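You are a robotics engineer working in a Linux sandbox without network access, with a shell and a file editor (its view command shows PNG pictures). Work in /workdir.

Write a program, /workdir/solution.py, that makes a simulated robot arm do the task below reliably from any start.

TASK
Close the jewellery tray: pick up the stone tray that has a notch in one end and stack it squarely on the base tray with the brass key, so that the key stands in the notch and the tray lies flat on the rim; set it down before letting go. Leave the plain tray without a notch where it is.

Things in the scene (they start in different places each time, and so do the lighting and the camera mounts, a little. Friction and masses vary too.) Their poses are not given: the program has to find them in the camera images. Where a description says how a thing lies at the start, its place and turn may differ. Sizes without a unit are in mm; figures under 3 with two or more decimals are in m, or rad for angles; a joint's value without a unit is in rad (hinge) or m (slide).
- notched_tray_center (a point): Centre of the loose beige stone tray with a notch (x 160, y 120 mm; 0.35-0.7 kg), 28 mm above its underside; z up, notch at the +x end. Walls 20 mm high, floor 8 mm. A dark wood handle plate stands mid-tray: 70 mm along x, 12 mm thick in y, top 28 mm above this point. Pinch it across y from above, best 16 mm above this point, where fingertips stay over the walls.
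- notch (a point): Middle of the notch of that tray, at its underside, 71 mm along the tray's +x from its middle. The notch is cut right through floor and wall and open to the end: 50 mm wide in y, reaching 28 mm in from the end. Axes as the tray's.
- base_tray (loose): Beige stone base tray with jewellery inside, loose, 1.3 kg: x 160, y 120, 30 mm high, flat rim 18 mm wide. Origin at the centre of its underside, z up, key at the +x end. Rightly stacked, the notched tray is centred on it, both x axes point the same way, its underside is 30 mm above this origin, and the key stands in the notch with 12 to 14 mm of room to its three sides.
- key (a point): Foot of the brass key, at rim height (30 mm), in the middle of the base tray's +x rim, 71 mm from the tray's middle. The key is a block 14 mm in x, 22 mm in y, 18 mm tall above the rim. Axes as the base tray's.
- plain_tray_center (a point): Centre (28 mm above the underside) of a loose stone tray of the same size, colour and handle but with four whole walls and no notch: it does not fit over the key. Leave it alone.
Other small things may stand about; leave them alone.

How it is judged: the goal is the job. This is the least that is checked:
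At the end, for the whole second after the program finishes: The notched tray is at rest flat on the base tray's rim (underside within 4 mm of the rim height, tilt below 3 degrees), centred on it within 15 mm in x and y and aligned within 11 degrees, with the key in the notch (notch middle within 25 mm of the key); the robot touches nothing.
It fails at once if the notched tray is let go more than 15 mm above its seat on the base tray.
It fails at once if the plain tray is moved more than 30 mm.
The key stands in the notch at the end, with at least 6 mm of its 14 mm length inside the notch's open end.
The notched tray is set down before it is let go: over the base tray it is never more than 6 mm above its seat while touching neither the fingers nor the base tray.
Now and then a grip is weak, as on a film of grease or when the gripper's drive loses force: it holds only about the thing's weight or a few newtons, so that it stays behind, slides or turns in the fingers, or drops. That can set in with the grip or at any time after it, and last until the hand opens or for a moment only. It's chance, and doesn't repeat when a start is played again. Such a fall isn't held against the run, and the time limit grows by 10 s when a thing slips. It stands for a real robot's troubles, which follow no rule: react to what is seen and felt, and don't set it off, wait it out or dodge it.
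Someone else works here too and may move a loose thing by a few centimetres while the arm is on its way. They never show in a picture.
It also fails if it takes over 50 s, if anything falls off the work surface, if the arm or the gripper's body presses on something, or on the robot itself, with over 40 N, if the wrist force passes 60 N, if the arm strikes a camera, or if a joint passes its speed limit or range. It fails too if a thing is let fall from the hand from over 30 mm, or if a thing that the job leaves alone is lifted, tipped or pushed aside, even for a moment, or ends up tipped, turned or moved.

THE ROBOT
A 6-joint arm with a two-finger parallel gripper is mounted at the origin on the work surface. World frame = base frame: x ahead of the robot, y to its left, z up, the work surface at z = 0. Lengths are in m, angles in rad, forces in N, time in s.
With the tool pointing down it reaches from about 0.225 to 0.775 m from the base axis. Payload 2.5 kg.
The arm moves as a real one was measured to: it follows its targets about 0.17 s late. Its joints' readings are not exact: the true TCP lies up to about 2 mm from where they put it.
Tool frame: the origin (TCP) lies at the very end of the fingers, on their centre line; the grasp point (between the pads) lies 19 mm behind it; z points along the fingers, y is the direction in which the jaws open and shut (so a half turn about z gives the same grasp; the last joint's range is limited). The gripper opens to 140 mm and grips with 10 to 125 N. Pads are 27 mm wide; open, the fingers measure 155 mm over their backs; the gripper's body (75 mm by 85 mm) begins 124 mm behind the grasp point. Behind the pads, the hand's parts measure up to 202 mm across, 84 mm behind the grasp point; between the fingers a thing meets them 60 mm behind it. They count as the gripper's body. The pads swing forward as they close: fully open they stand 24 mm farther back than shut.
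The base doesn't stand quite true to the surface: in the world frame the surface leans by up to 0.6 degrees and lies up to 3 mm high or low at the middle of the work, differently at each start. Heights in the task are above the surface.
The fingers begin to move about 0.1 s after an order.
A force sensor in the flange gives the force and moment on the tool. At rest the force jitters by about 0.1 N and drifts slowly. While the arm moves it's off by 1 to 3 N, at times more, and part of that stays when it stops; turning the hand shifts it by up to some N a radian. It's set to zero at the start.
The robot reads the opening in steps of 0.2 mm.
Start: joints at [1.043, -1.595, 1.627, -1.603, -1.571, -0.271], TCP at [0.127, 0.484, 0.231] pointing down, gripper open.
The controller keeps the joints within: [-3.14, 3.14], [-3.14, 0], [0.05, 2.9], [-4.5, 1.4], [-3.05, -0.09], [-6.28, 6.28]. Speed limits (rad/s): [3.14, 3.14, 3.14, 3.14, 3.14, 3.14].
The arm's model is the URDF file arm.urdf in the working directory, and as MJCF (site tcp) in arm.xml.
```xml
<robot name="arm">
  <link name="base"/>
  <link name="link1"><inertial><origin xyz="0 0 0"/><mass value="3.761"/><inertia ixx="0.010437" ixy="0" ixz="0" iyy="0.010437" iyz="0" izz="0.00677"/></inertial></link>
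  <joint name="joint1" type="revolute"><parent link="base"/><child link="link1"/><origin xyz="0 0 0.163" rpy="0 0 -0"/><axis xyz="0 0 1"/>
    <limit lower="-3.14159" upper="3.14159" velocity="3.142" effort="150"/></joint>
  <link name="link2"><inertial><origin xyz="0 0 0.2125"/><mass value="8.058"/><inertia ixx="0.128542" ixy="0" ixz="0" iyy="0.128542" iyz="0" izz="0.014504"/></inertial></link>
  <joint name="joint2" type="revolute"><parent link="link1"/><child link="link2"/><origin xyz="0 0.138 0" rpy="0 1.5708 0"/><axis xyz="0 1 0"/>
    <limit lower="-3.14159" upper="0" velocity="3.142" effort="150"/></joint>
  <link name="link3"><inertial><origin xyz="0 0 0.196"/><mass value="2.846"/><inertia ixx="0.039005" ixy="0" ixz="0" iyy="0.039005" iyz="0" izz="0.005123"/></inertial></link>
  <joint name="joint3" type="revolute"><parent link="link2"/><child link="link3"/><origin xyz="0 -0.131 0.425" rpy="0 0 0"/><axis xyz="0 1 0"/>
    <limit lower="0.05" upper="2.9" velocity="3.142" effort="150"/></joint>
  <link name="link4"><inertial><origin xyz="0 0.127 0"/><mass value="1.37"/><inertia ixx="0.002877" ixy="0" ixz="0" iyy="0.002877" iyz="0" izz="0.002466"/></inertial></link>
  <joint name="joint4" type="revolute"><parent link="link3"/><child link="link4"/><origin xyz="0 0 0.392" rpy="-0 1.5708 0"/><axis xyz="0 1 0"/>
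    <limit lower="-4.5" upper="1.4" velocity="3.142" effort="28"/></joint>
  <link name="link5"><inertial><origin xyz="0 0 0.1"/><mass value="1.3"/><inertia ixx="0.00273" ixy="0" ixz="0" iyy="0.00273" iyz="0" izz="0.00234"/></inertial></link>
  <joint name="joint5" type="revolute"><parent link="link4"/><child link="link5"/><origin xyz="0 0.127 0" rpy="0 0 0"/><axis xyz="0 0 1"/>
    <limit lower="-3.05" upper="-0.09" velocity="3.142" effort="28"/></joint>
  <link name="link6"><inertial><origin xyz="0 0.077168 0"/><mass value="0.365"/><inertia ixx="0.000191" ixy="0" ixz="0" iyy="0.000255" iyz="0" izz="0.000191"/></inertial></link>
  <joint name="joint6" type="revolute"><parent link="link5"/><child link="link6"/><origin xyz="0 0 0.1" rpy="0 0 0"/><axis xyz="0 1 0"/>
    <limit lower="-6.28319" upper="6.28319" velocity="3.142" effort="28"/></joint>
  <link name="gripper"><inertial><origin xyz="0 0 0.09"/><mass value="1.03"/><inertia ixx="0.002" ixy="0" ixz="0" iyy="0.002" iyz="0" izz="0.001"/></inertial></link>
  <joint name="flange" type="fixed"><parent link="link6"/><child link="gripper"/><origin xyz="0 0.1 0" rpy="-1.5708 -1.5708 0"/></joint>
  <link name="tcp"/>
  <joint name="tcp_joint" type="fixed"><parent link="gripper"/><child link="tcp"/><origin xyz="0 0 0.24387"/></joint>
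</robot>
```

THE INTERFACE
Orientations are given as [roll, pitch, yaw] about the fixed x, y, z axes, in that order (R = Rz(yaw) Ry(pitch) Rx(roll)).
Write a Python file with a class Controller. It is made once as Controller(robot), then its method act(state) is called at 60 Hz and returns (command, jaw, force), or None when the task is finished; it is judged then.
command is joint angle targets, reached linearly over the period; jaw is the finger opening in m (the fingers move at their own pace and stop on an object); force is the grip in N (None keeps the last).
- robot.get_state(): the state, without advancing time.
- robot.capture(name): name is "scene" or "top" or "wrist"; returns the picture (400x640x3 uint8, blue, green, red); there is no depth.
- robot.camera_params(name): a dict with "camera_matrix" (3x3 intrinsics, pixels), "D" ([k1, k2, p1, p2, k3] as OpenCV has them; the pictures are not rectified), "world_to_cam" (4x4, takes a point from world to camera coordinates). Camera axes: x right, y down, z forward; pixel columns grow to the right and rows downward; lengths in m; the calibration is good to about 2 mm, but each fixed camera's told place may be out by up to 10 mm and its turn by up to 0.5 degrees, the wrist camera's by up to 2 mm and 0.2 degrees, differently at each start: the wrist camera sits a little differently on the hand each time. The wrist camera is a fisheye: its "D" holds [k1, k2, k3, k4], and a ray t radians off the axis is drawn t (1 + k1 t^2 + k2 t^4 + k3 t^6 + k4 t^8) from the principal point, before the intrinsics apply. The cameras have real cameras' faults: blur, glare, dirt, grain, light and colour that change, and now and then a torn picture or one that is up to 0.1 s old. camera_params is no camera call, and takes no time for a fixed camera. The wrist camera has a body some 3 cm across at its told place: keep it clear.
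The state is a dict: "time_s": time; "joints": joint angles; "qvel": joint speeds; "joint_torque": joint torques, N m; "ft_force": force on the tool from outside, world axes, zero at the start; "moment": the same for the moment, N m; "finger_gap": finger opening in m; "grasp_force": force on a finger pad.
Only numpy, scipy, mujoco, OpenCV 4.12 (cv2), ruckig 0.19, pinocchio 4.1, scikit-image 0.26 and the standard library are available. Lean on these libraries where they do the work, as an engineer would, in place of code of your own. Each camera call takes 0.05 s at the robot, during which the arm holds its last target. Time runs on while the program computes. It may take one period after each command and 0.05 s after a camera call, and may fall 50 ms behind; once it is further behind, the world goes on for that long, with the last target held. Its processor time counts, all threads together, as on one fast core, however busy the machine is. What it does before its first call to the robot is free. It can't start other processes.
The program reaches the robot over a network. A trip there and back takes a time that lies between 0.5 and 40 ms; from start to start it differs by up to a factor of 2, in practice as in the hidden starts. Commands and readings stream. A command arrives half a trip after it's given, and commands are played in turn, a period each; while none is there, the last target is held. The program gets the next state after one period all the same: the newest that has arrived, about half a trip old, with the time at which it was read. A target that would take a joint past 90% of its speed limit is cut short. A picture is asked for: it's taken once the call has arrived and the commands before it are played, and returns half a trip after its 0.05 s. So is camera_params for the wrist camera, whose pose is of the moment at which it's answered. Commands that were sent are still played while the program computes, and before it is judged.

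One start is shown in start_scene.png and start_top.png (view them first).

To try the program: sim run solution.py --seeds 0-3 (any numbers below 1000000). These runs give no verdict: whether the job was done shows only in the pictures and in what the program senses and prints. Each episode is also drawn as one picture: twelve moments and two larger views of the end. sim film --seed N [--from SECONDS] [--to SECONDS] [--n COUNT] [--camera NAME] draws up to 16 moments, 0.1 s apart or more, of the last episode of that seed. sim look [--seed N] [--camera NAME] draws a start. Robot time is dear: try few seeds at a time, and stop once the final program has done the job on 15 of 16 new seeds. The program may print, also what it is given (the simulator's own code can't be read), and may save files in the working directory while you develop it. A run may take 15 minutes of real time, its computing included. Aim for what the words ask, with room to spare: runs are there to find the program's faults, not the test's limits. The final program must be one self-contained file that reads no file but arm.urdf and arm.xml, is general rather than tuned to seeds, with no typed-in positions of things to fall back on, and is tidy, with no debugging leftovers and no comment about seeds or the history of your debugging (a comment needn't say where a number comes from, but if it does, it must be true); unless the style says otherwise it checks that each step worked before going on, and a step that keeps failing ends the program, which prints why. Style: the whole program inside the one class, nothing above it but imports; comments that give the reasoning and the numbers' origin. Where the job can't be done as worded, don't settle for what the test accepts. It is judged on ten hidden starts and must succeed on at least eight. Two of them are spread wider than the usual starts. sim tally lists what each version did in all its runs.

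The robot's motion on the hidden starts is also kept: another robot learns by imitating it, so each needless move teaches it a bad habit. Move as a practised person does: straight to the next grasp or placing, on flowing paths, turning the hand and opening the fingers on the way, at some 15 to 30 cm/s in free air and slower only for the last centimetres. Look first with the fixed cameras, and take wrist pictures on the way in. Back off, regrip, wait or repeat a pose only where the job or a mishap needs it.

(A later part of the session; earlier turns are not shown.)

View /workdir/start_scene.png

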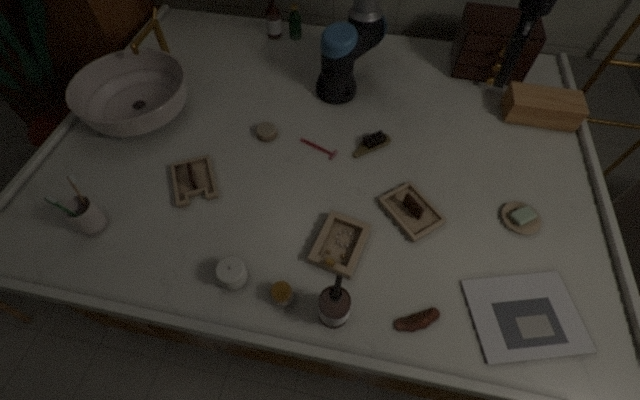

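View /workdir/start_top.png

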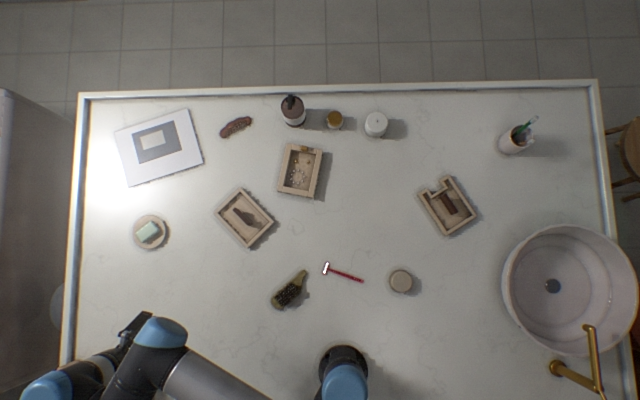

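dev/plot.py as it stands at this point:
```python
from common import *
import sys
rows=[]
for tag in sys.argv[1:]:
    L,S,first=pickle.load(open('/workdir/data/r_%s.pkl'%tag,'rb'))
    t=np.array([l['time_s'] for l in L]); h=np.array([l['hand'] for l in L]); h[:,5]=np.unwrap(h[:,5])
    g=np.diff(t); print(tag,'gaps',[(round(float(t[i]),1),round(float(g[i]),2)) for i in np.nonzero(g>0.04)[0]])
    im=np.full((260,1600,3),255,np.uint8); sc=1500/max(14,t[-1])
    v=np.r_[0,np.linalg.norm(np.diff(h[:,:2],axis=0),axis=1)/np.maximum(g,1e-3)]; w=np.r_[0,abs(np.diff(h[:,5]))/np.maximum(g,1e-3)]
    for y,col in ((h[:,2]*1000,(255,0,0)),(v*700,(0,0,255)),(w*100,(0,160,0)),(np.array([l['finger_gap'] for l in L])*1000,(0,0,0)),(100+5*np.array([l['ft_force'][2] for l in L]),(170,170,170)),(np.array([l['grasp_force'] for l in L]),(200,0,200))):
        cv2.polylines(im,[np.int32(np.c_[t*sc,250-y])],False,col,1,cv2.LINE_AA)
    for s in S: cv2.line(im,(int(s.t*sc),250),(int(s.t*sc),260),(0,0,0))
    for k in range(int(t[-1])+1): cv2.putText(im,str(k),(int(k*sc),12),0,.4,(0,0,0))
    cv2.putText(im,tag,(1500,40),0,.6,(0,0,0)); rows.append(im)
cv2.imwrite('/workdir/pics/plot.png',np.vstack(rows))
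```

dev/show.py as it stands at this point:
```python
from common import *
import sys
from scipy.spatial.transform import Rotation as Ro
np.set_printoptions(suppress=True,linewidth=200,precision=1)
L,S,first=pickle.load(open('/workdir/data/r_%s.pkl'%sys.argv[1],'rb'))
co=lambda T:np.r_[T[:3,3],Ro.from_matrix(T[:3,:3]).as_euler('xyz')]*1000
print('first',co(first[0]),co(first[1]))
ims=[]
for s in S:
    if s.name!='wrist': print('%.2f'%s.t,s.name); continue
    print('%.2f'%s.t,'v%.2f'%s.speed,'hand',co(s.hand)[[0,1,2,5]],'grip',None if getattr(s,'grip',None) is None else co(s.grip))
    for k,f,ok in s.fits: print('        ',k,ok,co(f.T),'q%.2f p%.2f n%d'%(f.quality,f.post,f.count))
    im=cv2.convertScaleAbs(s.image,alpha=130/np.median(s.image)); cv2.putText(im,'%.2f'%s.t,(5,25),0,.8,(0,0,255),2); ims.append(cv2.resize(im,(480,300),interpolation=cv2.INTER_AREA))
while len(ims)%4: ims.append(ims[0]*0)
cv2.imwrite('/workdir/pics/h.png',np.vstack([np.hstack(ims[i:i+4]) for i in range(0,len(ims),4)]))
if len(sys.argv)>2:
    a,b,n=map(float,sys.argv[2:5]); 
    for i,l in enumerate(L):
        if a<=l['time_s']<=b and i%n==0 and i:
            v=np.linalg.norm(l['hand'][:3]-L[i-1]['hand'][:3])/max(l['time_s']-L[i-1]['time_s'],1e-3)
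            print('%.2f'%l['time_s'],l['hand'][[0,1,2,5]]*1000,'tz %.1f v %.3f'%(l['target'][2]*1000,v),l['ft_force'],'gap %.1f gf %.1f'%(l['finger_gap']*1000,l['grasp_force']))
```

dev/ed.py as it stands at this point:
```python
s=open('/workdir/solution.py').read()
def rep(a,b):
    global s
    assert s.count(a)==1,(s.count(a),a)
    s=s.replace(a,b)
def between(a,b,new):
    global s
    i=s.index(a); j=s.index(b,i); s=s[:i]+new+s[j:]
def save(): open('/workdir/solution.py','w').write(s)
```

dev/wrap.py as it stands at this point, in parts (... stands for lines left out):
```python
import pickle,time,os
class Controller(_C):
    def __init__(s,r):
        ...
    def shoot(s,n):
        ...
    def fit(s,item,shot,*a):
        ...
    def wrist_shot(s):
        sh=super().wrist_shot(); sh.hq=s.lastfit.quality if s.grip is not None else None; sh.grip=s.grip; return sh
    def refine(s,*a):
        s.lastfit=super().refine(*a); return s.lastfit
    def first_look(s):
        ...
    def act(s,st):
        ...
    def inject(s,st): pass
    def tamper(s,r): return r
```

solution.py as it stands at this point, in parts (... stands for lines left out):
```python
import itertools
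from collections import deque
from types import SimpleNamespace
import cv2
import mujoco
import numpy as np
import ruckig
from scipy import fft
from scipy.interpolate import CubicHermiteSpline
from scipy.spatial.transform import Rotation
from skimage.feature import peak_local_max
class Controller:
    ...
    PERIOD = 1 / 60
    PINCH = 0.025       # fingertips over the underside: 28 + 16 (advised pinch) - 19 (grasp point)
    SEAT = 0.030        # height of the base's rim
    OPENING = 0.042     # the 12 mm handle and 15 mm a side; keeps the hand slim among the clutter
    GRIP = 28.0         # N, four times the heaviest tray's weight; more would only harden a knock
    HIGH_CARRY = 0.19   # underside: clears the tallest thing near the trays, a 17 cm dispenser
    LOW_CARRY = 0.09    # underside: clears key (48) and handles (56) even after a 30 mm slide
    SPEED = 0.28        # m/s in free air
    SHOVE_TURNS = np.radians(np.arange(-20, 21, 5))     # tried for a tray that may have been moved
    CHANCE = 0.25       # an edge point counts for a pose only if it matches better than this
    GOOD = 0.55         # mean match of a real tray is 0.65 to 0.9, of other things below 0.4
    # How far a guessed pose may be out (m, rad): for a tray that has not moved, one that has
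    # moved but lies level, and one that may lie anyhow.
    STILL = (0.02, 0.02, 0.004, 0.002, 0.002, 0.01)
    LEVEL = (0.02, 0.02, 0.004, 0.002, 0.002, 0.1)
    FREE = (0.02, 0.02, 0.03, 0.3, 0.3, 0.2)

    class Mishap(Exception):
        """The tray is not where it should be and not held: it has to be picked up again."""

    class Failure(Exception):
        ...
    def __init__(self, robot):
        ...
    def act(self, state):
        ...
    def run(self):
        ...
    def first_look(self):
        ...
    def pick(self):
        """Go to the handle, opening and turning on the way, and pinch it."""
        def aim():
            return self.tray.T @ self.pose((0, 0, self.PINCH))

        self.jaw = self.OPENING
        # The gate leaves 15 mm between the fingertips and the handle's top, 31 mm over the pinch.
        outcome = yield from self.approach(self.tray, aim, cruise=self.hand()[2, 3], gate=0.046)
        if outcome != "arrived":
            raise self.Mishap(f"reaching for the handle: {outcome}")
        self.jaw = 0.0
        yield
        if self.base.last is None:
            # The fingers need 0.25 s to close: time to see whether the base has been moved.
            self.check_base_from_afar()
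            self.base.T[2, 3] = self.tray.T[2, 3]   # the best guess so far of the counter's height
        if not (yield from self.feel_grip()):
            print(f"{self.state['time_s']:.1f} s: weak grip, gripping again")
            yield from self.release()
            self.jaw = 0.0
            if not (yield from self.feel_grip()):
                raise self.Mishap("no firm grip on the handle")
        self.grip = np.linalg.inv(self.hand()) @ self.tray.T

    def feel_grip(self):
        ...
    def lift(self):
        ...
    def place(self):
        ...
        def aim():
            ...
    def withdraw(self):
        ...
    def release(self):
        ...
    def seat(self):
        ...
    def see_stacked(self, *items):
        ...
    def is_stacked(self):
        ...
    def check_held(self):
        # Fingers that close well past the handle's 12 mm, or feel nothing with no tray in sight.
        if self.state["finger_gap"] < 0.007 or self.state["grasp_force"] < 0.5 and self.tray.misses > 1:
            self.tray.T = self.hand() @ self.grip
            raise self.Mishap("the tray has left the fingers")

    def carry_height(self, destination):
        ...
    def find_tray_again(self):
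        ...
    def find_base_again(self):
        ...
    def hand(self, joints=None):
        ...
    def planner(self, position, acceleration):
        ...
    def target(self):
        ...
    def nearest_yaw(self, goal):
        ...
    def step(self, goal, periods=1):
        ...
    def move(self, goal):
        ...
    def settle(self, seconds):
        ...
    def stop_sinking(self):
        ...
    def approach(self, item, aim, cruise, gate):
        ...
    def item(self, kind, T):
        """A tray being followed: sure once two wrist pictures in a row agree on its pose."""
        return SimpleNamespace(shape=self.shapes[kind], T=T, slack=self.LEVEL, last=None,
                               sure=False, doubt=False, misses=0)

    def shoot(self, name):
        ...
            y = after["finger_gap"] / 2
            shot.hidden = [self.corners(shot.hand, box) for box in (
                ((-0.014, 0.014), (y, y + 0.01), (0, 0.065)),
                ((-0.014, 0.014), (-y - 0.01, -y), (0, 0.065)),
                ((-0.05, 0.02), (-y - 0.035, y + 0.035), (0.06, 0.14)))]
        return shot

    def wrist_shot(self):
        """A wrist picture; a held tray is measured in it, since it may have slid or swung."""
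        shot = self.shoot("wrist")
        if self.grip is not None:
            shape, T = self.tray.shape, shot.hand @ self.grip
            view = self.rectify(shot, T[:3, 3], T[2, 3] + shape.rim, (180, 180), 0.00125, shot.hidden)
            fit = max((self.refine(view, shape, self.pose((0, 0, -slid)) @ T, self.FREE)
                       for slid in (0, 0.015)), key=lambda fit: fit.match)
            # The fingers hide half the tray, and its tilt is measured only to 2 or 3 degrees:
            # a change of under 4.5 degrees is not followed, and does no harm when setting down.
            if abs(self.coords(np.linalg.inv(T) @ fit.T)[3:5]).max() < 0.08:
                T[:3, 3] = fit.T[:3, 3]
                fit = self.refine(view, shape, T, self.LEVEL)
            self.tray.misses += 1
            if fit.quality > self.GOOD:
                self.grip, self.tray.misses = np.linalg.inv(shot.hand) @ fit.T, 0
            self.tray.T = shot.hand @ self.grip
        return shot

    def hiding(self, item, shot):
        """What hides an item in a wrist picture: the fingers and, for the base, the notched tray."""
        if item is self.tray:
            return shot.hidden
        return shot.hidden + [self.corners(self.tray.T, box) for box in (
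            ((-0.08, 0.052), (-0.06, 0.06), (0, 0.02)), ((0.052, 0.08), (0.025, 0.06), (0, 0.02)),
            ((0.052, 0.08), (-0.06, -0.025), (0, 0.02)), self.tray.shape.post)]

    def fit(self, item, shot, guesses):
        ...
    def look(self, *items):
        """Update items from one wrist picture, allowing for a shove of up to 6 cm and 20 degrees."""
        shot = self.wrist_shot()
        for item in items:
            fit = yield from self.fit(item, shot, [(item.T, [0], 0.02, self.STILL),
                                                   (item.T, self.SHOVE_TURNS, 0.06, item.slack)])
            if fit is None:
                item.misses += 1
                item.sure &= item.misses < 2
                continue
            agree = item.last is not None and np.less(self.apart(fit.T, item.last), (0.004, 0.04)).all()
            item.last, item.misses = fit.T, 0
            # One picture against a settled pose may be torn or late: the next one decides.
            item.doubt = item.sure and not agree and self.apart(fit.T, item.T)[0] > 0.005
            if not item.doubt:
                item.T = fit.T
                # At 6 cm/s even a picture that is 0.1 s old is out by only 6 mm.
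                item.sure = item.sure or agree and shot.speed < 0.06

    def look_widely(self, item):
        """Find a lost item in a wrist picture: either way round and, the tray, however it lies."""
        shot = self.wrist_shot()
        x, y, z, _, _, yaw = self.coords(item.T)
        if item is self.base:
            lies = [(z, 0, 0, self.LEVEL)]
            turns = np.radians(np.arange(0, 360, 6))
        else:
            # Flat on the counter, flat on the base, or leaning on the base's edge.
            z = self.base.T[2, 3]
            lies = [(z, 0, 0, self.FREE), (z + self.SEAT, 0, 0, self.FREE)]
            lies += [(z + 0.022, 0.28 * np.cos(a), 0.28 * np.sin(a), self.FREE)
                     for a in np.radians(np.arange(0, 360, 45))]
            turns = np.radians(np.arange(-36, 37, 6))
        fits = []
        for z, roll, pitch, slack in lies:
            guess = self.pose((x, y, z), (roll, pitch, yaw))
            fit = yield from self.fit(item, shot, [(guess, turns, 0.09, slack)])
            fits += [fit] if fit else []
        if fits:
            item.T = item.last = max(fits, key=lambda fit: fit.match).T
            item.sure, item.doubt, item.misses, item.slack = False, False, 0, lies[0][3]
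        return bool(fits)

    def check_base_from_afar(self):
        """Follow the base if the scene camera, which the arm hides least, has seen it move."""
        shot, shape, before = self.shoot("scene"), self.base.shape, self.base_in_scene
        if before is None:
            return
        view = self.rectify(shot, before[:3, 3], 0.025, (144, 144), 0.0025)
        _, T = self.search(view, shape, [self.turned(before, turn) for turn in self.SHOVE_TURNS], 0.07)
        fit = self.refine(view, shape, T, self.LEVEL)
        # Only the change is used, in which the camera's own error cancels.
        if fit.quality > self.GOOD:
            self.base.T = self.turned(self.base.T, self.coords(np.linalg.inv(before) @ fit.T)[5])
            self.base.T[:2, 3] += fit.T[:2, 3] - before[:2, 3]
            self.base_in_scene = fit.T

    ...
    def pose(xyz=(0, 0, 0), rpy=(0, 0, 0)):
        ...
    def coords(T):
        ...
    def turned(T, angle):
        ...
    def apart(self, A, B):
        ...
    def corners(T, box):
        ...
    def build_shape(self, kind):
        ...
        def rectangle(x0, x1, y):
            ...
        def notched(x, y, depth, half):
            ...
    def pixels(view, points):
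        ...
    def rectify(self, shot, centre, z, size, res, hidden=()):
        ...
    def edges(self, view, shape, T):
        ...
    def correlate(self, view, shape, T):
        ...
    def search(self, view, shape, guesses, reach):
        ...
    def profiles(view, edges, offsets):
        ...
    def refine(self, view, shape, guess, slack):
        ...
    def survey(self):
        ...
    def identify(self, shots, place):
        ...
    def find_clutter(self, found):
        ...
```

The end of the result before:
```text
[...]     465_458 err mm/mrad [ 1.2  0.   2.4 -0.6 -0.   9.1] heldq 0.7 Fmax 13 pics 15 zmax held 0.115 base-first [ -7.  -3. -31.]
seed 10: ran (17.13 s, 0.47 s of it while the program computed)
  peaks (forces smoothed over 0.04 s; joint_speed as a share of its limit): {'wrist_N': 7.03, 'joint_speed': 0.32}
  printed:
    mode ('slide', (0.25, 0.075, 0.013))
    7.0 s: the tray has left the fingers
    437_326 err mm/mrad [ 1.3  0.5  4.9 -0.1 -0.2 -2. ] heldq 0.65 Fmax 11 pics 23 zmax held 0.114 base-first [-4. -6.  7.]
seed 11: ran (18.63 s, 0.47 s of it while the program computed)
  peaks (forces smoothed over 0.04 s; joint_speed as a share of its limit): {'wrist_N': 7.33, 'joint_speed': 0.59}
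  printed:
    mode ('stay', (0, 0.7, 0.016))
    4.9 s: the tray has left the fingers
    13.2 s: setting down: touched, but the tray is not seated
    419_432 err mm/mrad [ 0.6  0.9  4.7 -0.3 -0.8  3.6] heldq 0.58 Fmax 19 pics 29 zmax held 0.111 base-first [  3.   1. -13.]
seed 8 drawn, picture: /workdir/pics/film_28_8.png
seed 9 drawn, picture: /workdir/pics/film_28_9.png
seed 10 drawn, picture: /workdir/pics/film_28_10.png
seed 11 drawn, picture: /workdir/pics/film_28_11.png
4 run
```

```bash
cd /workdir/dev; python3 plot.py 483_266 465_458 437_326 419_432;  python3 show.py 483_266 | tail -36; cp ../pics/h.png ../pics/h2.png; python3 show.py 419_432 | tail -48
```

View /workdir/pics/plot.png

View /workdir/pics/h.png

View /workdir/pics/h2.png

```text
483_266 gaps [(0.0, 0.51), (1.9, 0.08), (2.2, 0.08), (2.5, 0.08), (2.8, 0.08), (3.1, 0.08), (3.5, 0.08), (5.1, 0.08), (5.6, 0.08), (6.9, 0.08), (7.3, 0.7), (9.0, 0.08), (9.4, 0.08), (9.5, 0.08), (9.8, 0.08), (10.1, 0.08), (10.4, 0.07), (10.7, 0.08), (11.9, 0.08), (12.4, 0.07), (12.7, 0.08), (13.8, 0.08), (14.9, 0.08)]
465_458 gaps [(0.0, 0.58), (2.3, 0.08), (2.8, 0.08), (3.1, 0.08), (3.4, 0.08), (3.9, 0.08), (6.3, 0.08), (6.8, 0.08), (7.1, 0.08), (7.3, 0.08), (7.6, 0.08), (7.9, 0.08), (8.6, 0.08), (9.8, 0.08)]
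437_326 gaps [(0.0, 0.62), (3.6, 0.08), (4.0, 0.08), (4.3, 0.08), (4.6, 0.08), (5.0, 0.08), (8.4, 0.08), (8.8, 0.08), (9.0, 0.07), (9.5, 0.08), (9.8, 0.08), (11.4, 0.07), (11.8, 0.08), (12.2, 0.07), (12.4, 0.08), (12.8, 0.08), (13.1, 0.08), (13.4, 0.08), (13.7, 0.08), (14.0, 0.08), (14.6, 0.08), (15.7, 0.07)]
419_432 gaps [(0.0, 0.61), (2.3, 0.08), (2.8, 0.07), (3.0, 0.07), (3.3, 0.08), (3.8, 0.07), (6.0, 0.07), (6.4, 0.08), (6.6, 0.08), (7.1, 0.08), (7.4, 0.08), (7.7, 0.08), (10.7, 0.08), (11.2, 0.08), (11.4, 0.08), (11.5, 0.08), (11.8, 0.08), (12.8, 0.08), (12.9, 0.08), (13.1, 0.08), (14.4, 0.08), (14.5, 0.08), (15.0, 0.08), (15.2, 0.07), (15.3, 0.08), (15.6, 0.08), (16.2, 0.07), (17.2, 0.08)]
7.42 scene
9.03 v0.04 hand [ 560.5  128.1  248.6 -117.8] grip None
         tray True [581.5 135.4  -0.3  24.1  -0.9 -34.5] q0.79 p0.74 n311
         tray True [581.  135.1   2.3  16.1  15.9 -32.3] q0.80 p0.77 n309
         tray True [581.9 137.5   1.2 185.2 -20.4 -37.9] q0.80 p0.80 n323
         tray True [580.8 136.1  -0.7  67.6  39.3 -30.7] q0.80 p0.83 n317
         tray True [580.9 135.3   0.2  20.7  39.8 -31.8] q0.80 p0.74 n310
         tray True [581.  135.1   0.1   3.6  27.7 -33. ] q0.79 p0.73 n308
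         tray True [581.2 134.8  -0.1  -9.8   5.5 -33.2] q0.79 p0.73 n313
         tray True [581.7 135.1  -0.1  -0.7 -28.8 -34.2] q0.80 p0.75 n321
         tray True [582.  135.2   0.3  16.5 -44.3 -36.9] q0.80 p0.74 n325
         tray True [581.7 136.    0.   63.1 -27.8 -37.1] q0.81 p0.82 n331
9.43 v0.00 hand [ 560.3  132.1  250.  -118.3] grip None
         tray True [581.8 135.9  -0.9  62.8 -27.7 -38.3] q0.80 p0.86 n335
         base True [ 595.7   -2.8    2.6   -0.    -0.2 -121.4] q0.76 p0.92 n294
9.59 v0.00 hand [ 560.3  132.1  250.  -118.3] grip None
         tray True [581.8 136.   -1.2  62.6 -27.7 -38.5] q0.79 p0.85 n335
9.89 v0.07 hand [567.7 133.  239.3 -91. ] grip None
         tray True [582.3 136.1  -0.8  62.5 -27.6 -35.7] q0.81 p0.82 n312
10.19 v0.01 hand [580.7 134.2 187.4 -42.8] grip None
         tray True [582.1 136.1  -2.5  62.3 -27.6 -35.2] q0.78 p0.60 n259
10.48 v0.00 hand [581.8 134.6 134.1 -35.7] grip None
         tray True [582.  136.   -2.1  62.2 -27.6 -37.6] q0.77 p0.57 n229
10.78 v0.00 hand [581.8 134.5  74.4 -36.2] grip None
         tray True [582.1 135.6  -2.5  62.  -27.6 -39.1] q0.75 p0.21 n208
12.00 v0.05 hand [581.6 132.6  88.2 -39.8] grip [  0.    0.3 -25.4  -0.3   0.1  -2.9]
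         base True [ 595.9   -3.8    1.    -0.2   -0.3 -121.1] q0.75 p0.94 n291
12.47 v0.25 hand [588.4  54.3 117.  -76.7] grip [  0.    1.1 -27.1  -0.3  -0.   -6.1]
         base True [ 597.    -3.4    0.4   -0.2   -0.2 -126. ] q0.78 p0.95 n149
12.77 v0.07 hand [ 593.8    3.2  106.8 -105.9] grip [  0.4   0.5 -26.1  -0.4   0.   -1.1]
         base True [ 597.6   -4.3    0.6   -0.2   -0.2 -125.8] q0.82 p0.95 n42
13.83 v0.00 hand [ 597.3   -4.7   54.1 -124.7] grip [  0.9   1.  -25.8  -0.4  -0.   -0.3]
         base True [ 598.4   -3.5    1.1   -0.2   -0.2 -125.6] q0.93 p0.95 n37
14.95 v0.00 hand [ 597.5   -4.8  137.  -124.7] grip None
         tray True [ 597.5   -3.5   27.5   -0.1   -0.6 -125.7] q0.79 p0.57 n216
         base True [ 597.8   -2.8    1.6   -0.2   -0.3 -125.6] q0.91 p0.93 n37
         tray True [  421.4   443.3    -3.    -40.3    22.  -2144.9] q0.83 p0.87 n281
         tray True [  421.6   442.7    -4.1   -12.7    -5.6 -2144.2] q0.83 p0.88 n284
         tray True [  421.7   442.1    -3.3    21.    -31.2 -2145.2] q0.83 p0.86 n284
         tray True [  422.8   442.     -3.4    80.2    -0.1 -2144.5] q0.82 p0.80 n290
6.47 v0.00 hand [  450.1   443.4   150.  -2768.9] grip None
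         tray True [  422.6   442.9    -4.3    40.6    46.7 -2142. ] q0.84 p0.87 n292
         base True [503.4 101.   -3.2  -0.1  -0.1 959.5] q0.74 p0.91 n146
6.67 v0.00 hand [  450.1   443.5   150.  -2768.7] grip None
         tray True [  422.7   442.9    -4.5    40.4    46.6 -2143. ] q0.84 p0.88 n294
7.16 v0.04 hand [  439.6   443.2   123.6 -2573.4] grip None
         tray True [  422.5   442.7    -5.1    40.2    46.6 -2142.6] q0.84 p0.85 n245
7.46 v0.04 hand [  428.6   442.8    92.7 -2248.4] grip None
         tray True [  422.    442.7    -3.6    40.1    46.6 -2138.6] q0.84 p0.83 n224
7.76 v0.00 hand [  421.4   442.3    66.  -2146.4] grip None
         tray True [  422.    442.7    -3.4    40.1    46.6 -2138.5] q0.80 p0.78 n212
10.74 v0.18 hand [ 479.4  199.   111.4 1874.4] grip [ -0.3  -1.  -26.3  -0.2  -0.4   2.7]
         base False [503.4 101.   -3.2  -0.1  -0.1 610.4] q0.00 p0.00 n1
11.24 v0.12 hand [ 495.2  128.9  111.3 1157.5] grip [ -0.3  -1.5 -24.9  -0.3  -0.3   6.3]
         base False [504.1  94.3  -3.4  -0.1  -0.1 944.5] q0.52 p0.00 n55
11.43 v0.07 hand [ 499.6  110.5  104.4 1010.7] grip [  2.   -2.1 -29.9 -28.6 -93.8   6.2]
         base True [508.1  95.7  -3.1  -0.1  -0.  960.1] q0.64 p0.92 n46
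11.61 v0.01 hand [501.6 103.1  88.7 962.1] grip [  2.7  -1.7 -29.6 -28.5 -93.8   4.8]
         base True [506.4  95.7  -3.2  -0.1  -0.1 960.3] q0.87 p0.94 n40
11.91 v0.02 hand [504.  100.   88.9 955.1] grip [  2.8  -1.6 -29.2 -28.4 -93.8   3.3]
         base True [506.7  96.1  -3.7  -0.1  -0.  961. ] q0.75 p0.95 n53
12.88 v0.00 hand [506.3  96.4  56.3 960.1] grip [   5.9   -3.2  -35.1  -69.6 -185.3   16.1]
         base True [505.9  95.5  -4.1  -0.1   0.  961.2] q0.76 p0.95 n41
13.01 v0.00 hand [506.1  96.5  56.7 960.3] grip [   6.2   -2.3  -30.   -68.7 -185.5    7.3]
         base True [508.4  94.   -4.6  -0.1   0.1 994.6] q0.77 p0.96 n42
13.14 v0.00 hand [506.   96.5  56.8 960.3] grip [   5.8   -2.9  -33.4  -69.5 -185.2   16.8]
         base True [508.   93.7  -4.9  -0.1   0.1 993.8] q0.77 p0.97 n42
14.43 v0.03 hand [471.4  39.1 109.8 987.9] grip [  2.9  -1.2 -28.8 -18.1 -85.8   4.1]
         base True [506.1  95.2  -3.9   0.   -0.  949.4] q0.87 p0.93 n83
14.56 v0.01 hand [469.8  36.6 109.8 989.3] grip [  2.9  -1.1 -27.8 -17.6 -86.    1.2]
         base False [506.1  95.1  -3.3   0.   -0.  949.9] q0.83 p0.00 n62
15.03 v0.17 hand [487.3  67.4 110.5 970.9] grip [  3.1  -1.1 -27.7 -17.5 -86.    0.6]
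         base True [506.5  96.9  -3.5   0.    0.  949.1] q0.81 p0.94 n94
15.21 v0.07 hand [499.9  88.  102.8 958.6] grip [   6.9   -2.8  -34.8  -52.4 -207.6   11.7]
         base True [505.6  96.5  -4.2   0.    0.1 949. ] q0.60 p0.94 n90
15.38 v0.02 hand [504.   94.3  88.5 952. ] grip [   6.8   -1.9  -31.4  -51.9 -207.7    6. ]
         base True [505.6  96.4  -4.8   0.    0.2 949.6] q0.75 p0.96 n54
15.68 v0.00 hand [505.2  96.5  91.7 950.2] grip [   6.7   -2.   -30.9  -51.9 -207.6    6.8]
         base True [505.   95.4  -5.4   0.    0.3 949.7] q0.71 p0.95 n49
16.22 v0.00 hand [504.8  95.6  64.7 953.5] grip [   7.8   -2.7  -33.   -53.1 -207.3   12.6]
         base True [503.1  94.1  -7.2   0.    0.4 950.1] q0.75 p0.91 n43
17.23 v0.00 hand [505.   95.5 128.  953.5] grip None
         tray True [504.5  96.7  27.5  -0.3  -0.4 953.2] q0.74 p0.38 n252
         base True [504.9  95.6  -7.2   0.    0.4 949.6] q0.72 p0.96 n44
```

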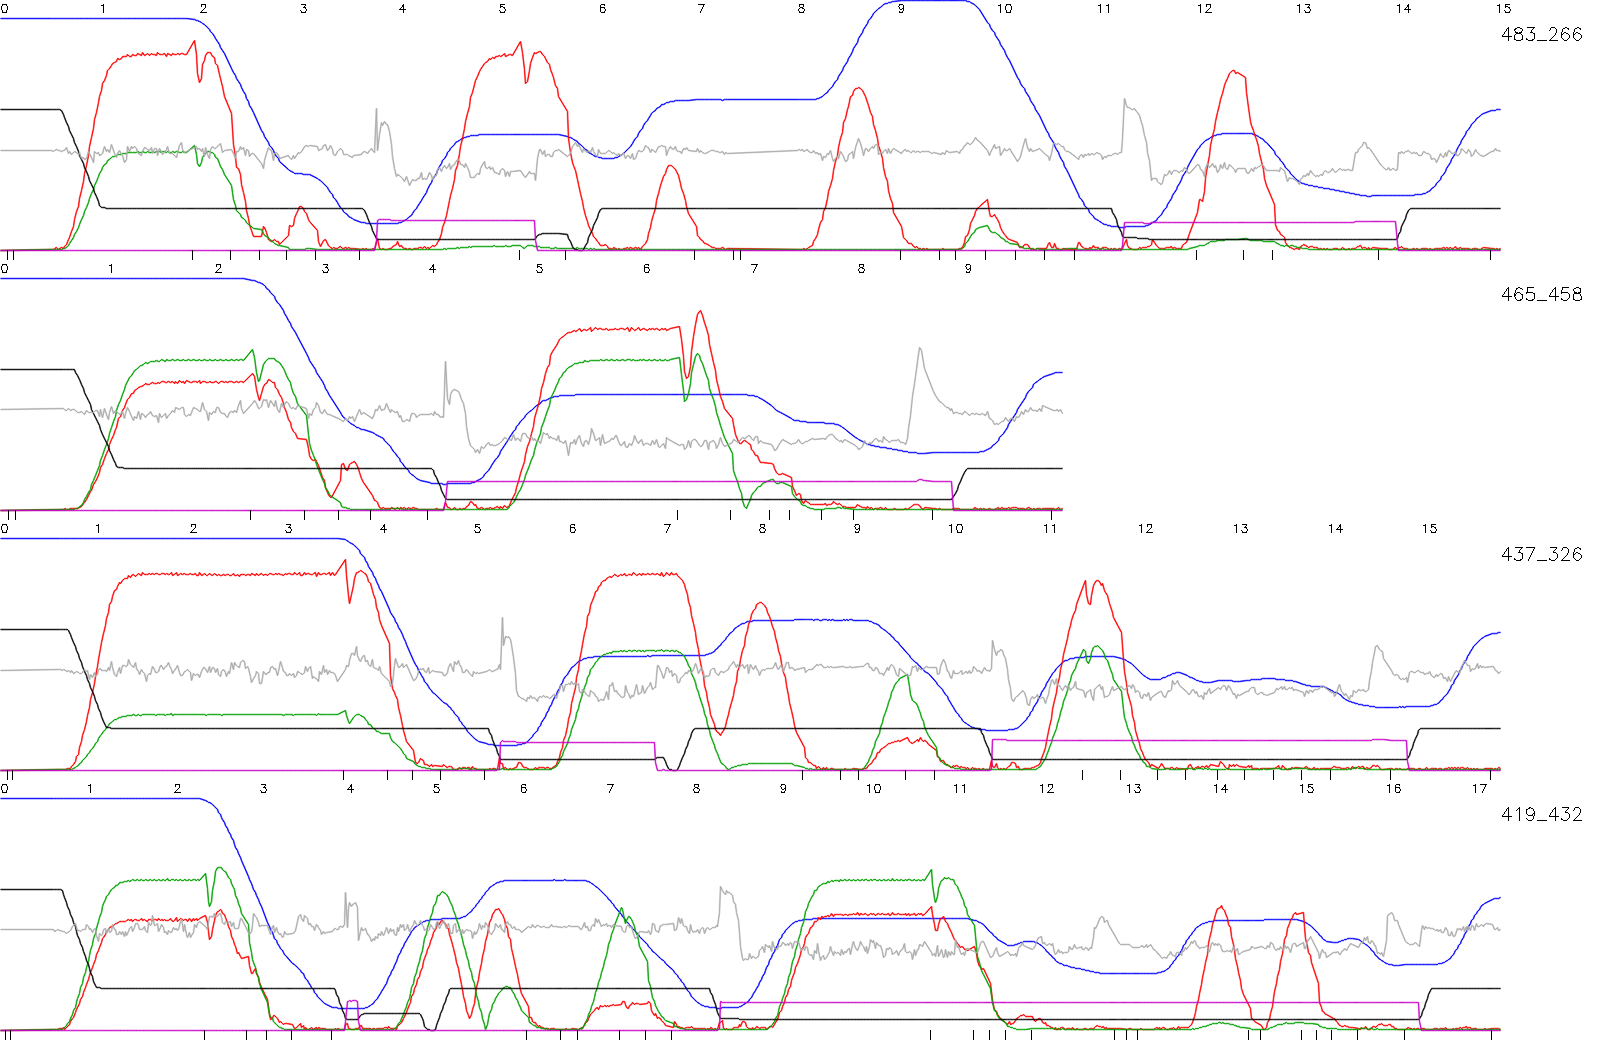

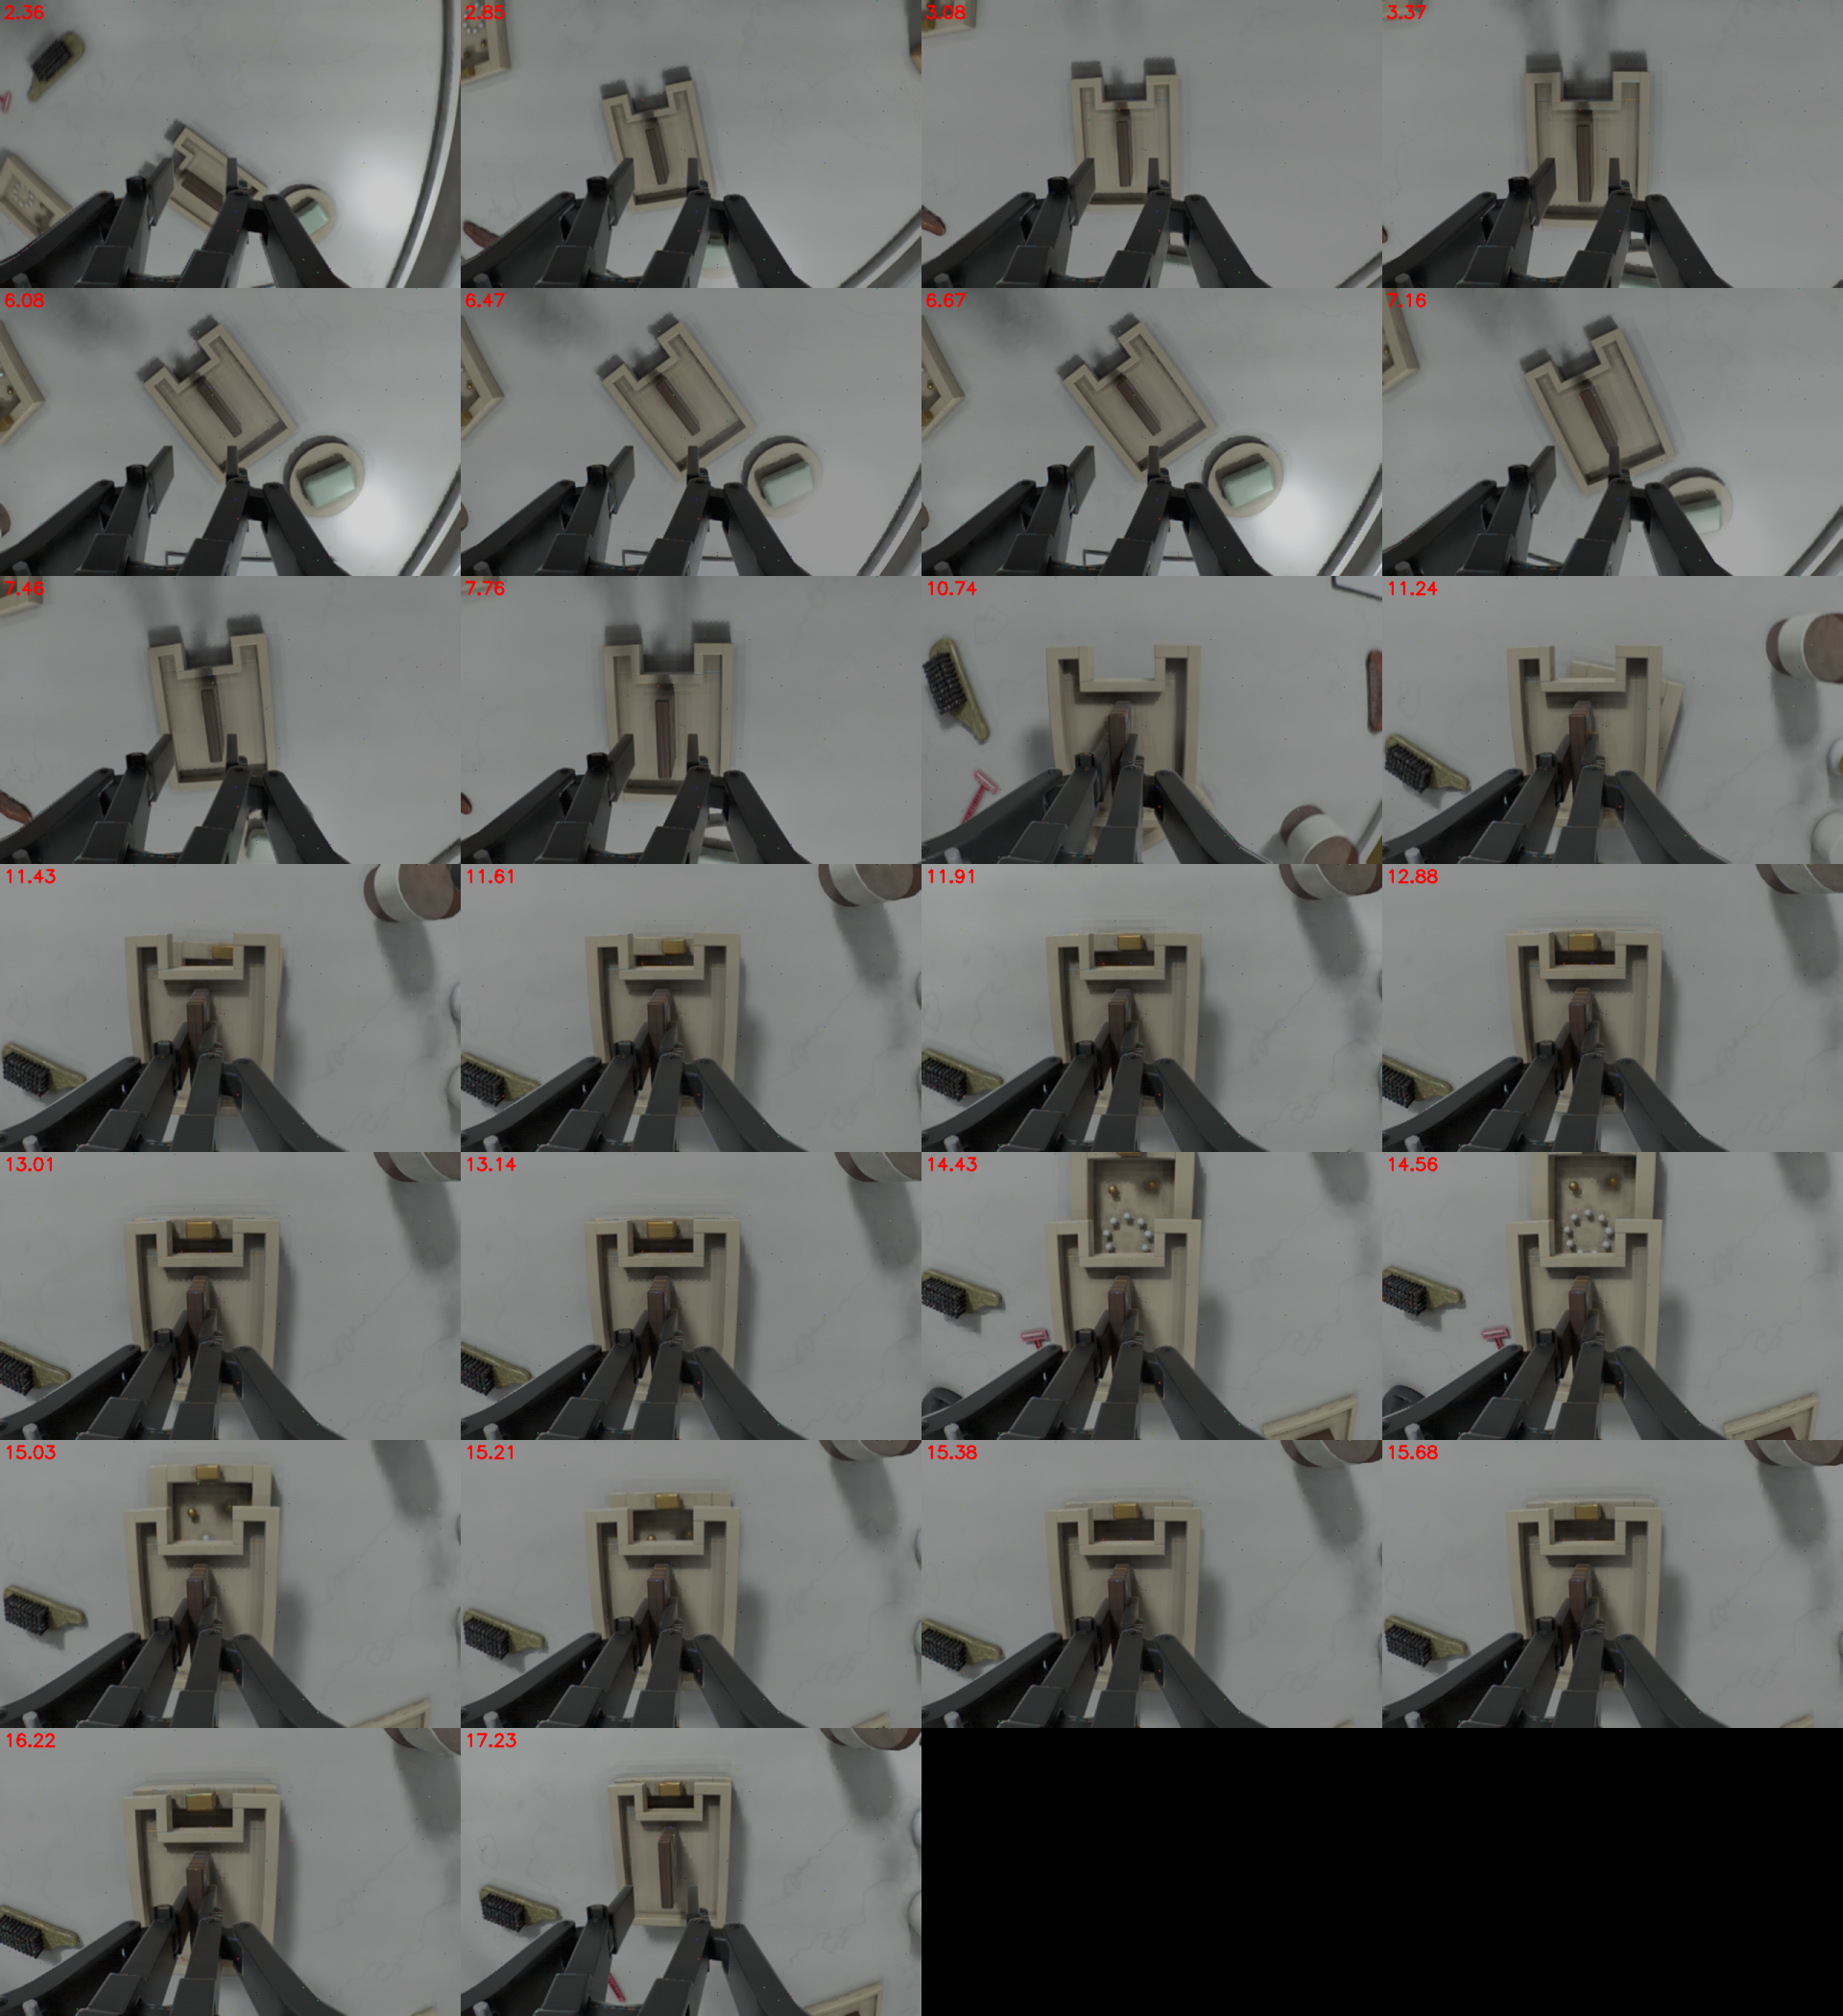

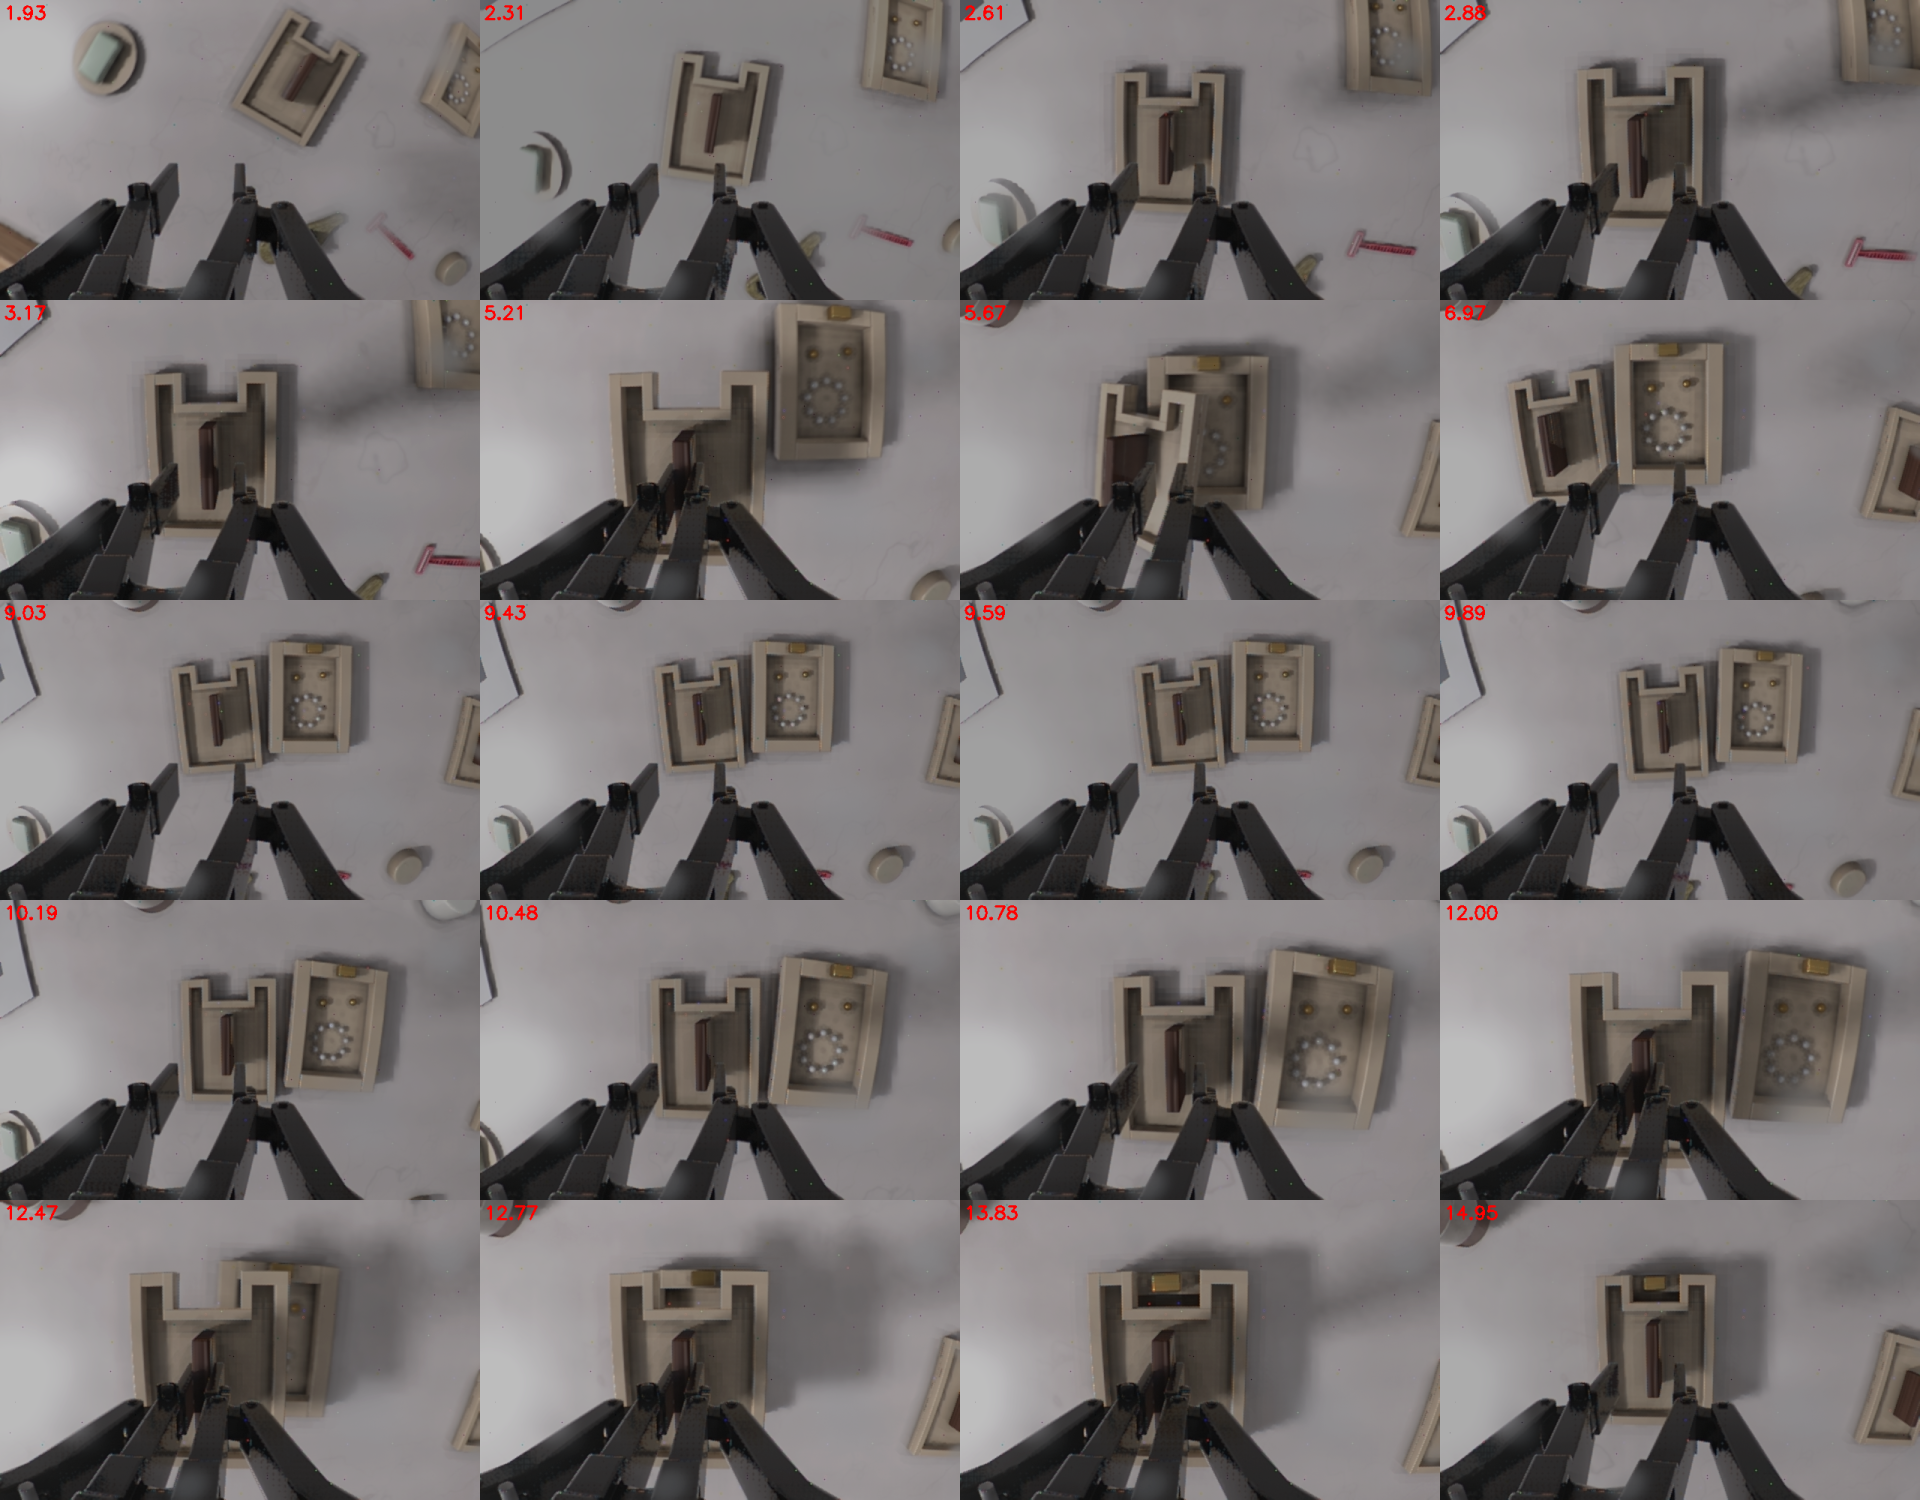

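```bash
cd /workdir/dev; python3 - <<'E'
from ed import *
rep("STILL = (0.02, 0.02, 0.004,","STILL = (0.02, 0.02, 0.002,")
between("    def wrist_shot(self)","    def hiding",'''    def wrist_shot(self):
        """A wrist picture; a held tray is measured in it, since it may have slid in the fingers.

        Its tilt is not: with half the tray hidden that would be out by several degrees, and a
        tray that has swung about the pinch swings back when it is pressed on the rim.
        """
        shot = self.shoot("wrist")
        if self.grip is not None:
            shape, T = self.tray.shape, shot.hand @ self.grip
            view = self.rectify(shot, T[:3, 3], T[2, 3] + shape.rim, (180, 180), 0.00125, shot.hidden)
            fit = self.refine(view, shape, T, self.STILL)
            slid = max((self.refine(view, shape, self.pose((0, 0, -drop)) @ T, self.LEVEL)
                        for drop in (0.01, 0.02)), key=lambda fit: fit.match)
            if slid.match > 1.15 * fit.match:
                fit = slid
            self.tray.misses += 1
            if fit.quality > self.GOOD:
                self.grip, self.tray.misses = np.linalg.inv(shot.hand) @ fit.T, 0
            self.tray.T = shot.hand @ self.grip
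        return shot

''')
between("    def look_widely","    def check_base_from_afar",'''    def look_widely(self, item):
        """Find a lost item in a wrist picture: the base turned any way, the tray however it lies."""
        shot = self.wrist_shot()
        x, y, _, _, _, yaw = self.coords(item.T)
        counter = self.base.T[2, 3]
        lies, turns = [(0, 0, 0, self.LEVEL)], np.radians(np.arange(0, 360, 6))
        if item is self.tray:
            # Besides flat on the counter: on top of the base, or leaning on its edge.
            lies += [(self.SEAT, 0, 0, self.FREE)]
            lies += [(0.022, 0.28 * np.cos(a), 0.28 * np.sin(a), self.FREE)
                     for a in np.radians(np.arange(0, 360, 45))]
            turns = np.radians(np.arange(-42, 43, 6))
        fits = []
        for z, roll, pitch, slack in lies:
            guess = self.pose((x, y, counter + z), (roll, pitch, yaw))
            fit = yield from self.fit(item, shot, [(guess, turns, 0.11, slack)])
            fits += [fit] if fit else []
        if not fits:
            return False
        # From above, height shows far better than tilt. So the tilt is the mean of the good fits,
        # and is dropped for a tray that is too low to be leaning on anything.
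        best = max(fit.match for fit in fits)
        good = np.array([fit.T for fit in fits if fit.match > 0.93 * best])
        found = np.r_[np.median(good[:, :3, 3], axis=0),
                      Rotation.from_matrix(good[:, :3, :3]).mean().as_euler("xyz")]
        if found[2] < counter + 0.008:
            found[3:5] = 0
        item.T = item.last = self.pose(found[:3], found[3:])
        item.sure, item.doubt, item.misses = False, False, 0
        return True

''')
rep("(item.T, self.SHOVE_TURNS, 0.06, item.slack)","(item.T, self.SHOVE_TURNS, 0.06, self.LEVEL)")
rep("""T=T, slack=self.LEVEL, last=None,
                               sure=False""","T=T, last=None, sure=False")
rep("""            self.tray.T = self.hand() @ self.grip
            raise self.Mishap("the tray has left the fingers")
""","""            self.tray.T = self.last_felt
            raise self.Mishap("the tray has left the fingers")
        if self.state["grasp_force"] > 0.5:
            self.last_felt = self.hand() @ self.grip
""")
rep("        self.grip = np.linalg.inv(self.hand()) @ self.tray.T\n","        self.grip, self.last_felt = np.linalg.inv(self.hand()) @ self.tray.T, self.tray.T\n")
save()
w=open('wrap.py').read()
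w=w.replace("sh=super().wrist_shot(); sh.hq=s.lastfit.quality if","s.qs=[]; sh=super().wrist_shot(); sh.hq=max(s.qs) if").replace("return s.lastfit","s.qs.append(s.lastfit.quality); return s.lastfit").replace("s.L=[];","s.L=[]; s.qs=[];")
open('wrap.py','w').write(w)
E
cd ..; (cat solution.py dev/wrap.py dev/inj.py; echo "MODES={'48_26':('drop',(.095,.12,.016)),'46_45':('drop',(.07,.12,.016)),'43_32':('slide',(.25,.034,.0125)),'41_43':('drop',(0.035,.12,.016))}") > dev/fault.py; sim run dev/fault.py --seeds 8-11
```

```text
seed 8: ran (13.52 s, 0.54 s of it while the program computed)
  peaks (forces smoothed over 0.04 s; joint_speed as a share of its limit): {'wrist_N': 14.16, 'joint_speed': 0.19}; upsets: ['notched_tray was moved 16 mm at 2.4 s']
  printed:
    mode ('drop', (0.095, 0.12, 0.016))
    5.8 s: the tray has left the fingers
    483_266 err mm/mrad [ 0.1 -2.  -2.2  0.1 -0.3  0.5] heldq 0.55 Fmax 26 pics 20 zmax held 0.115 base-first [-8.  7. -4.]
seed 9: ran (14.37 s, 0.5 s of it while the program computed)
  peaks (forces smoothed over 0.04 s; joint_speed as a share of its limit): {'wrist_N': 20.14, 'joint_speed': 0.64}; upsets: ['notched_tray was moved 22 mm at 2.8 s']
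  printed:
    mode ('drop', (0.07, 0.12, 0.016))
    6.9 s: the tray has left the fingers
    465_458 err mm/mrad [-1.2  1.1  0.8 -1.4 -0.3  2.2] heldq 0.63 Fmax 24 pics 20 zmax held 0.116 base-first [ -4.  -2. -17.]
seed 10: ran (11.49 s, 0.29 s of it while the program computed)
  peaks (forces smoothed over 0.04 s; joint_speed as a share of its limit): {'wrist_N': 10.51, 'joint_speed': 0.32}
  printed:
    mode ('slide', (0.25, 0.034, 0.0125))
    437_326 err mm/mrad [-0.6  0.3  1.8 -0.4  0.1  2.1] heldq 0.68 Fmax 14 pics 14 zmax held 0.114 base-first [-4. -3.  6.]
seed 11: ran (14.67 s, 0.44 s of it while the program computed)
  peaks (forces smoothed over 0.04 s; joint_speed as a share of its limit): {'wrist_N': 11.42, 'joint_speed': 0.59}
  printed:
    mode ('drop', (0.035, 0.12, 0.016))
    7.1 s: the tray has left the fingers
    419_432 err mm/mrad [ 0.3  0.9  1.5 -0.1 -0.2 -3.4] heldq 0.66 Fmax 18 pics 21 zmax held 0.112 base-first [  5.   2. -11.]
seed 8 drawn, picture: /workdir/pics/film_32_8.png
seed 9 drawn, picture: /workdir/pics/film_32_9.png
seed 10 drawn, picture: /workdir/pics/film_32_10.png
seed 11 drawn, picture: /workdir/pics/film_32_11.png
4 run
```

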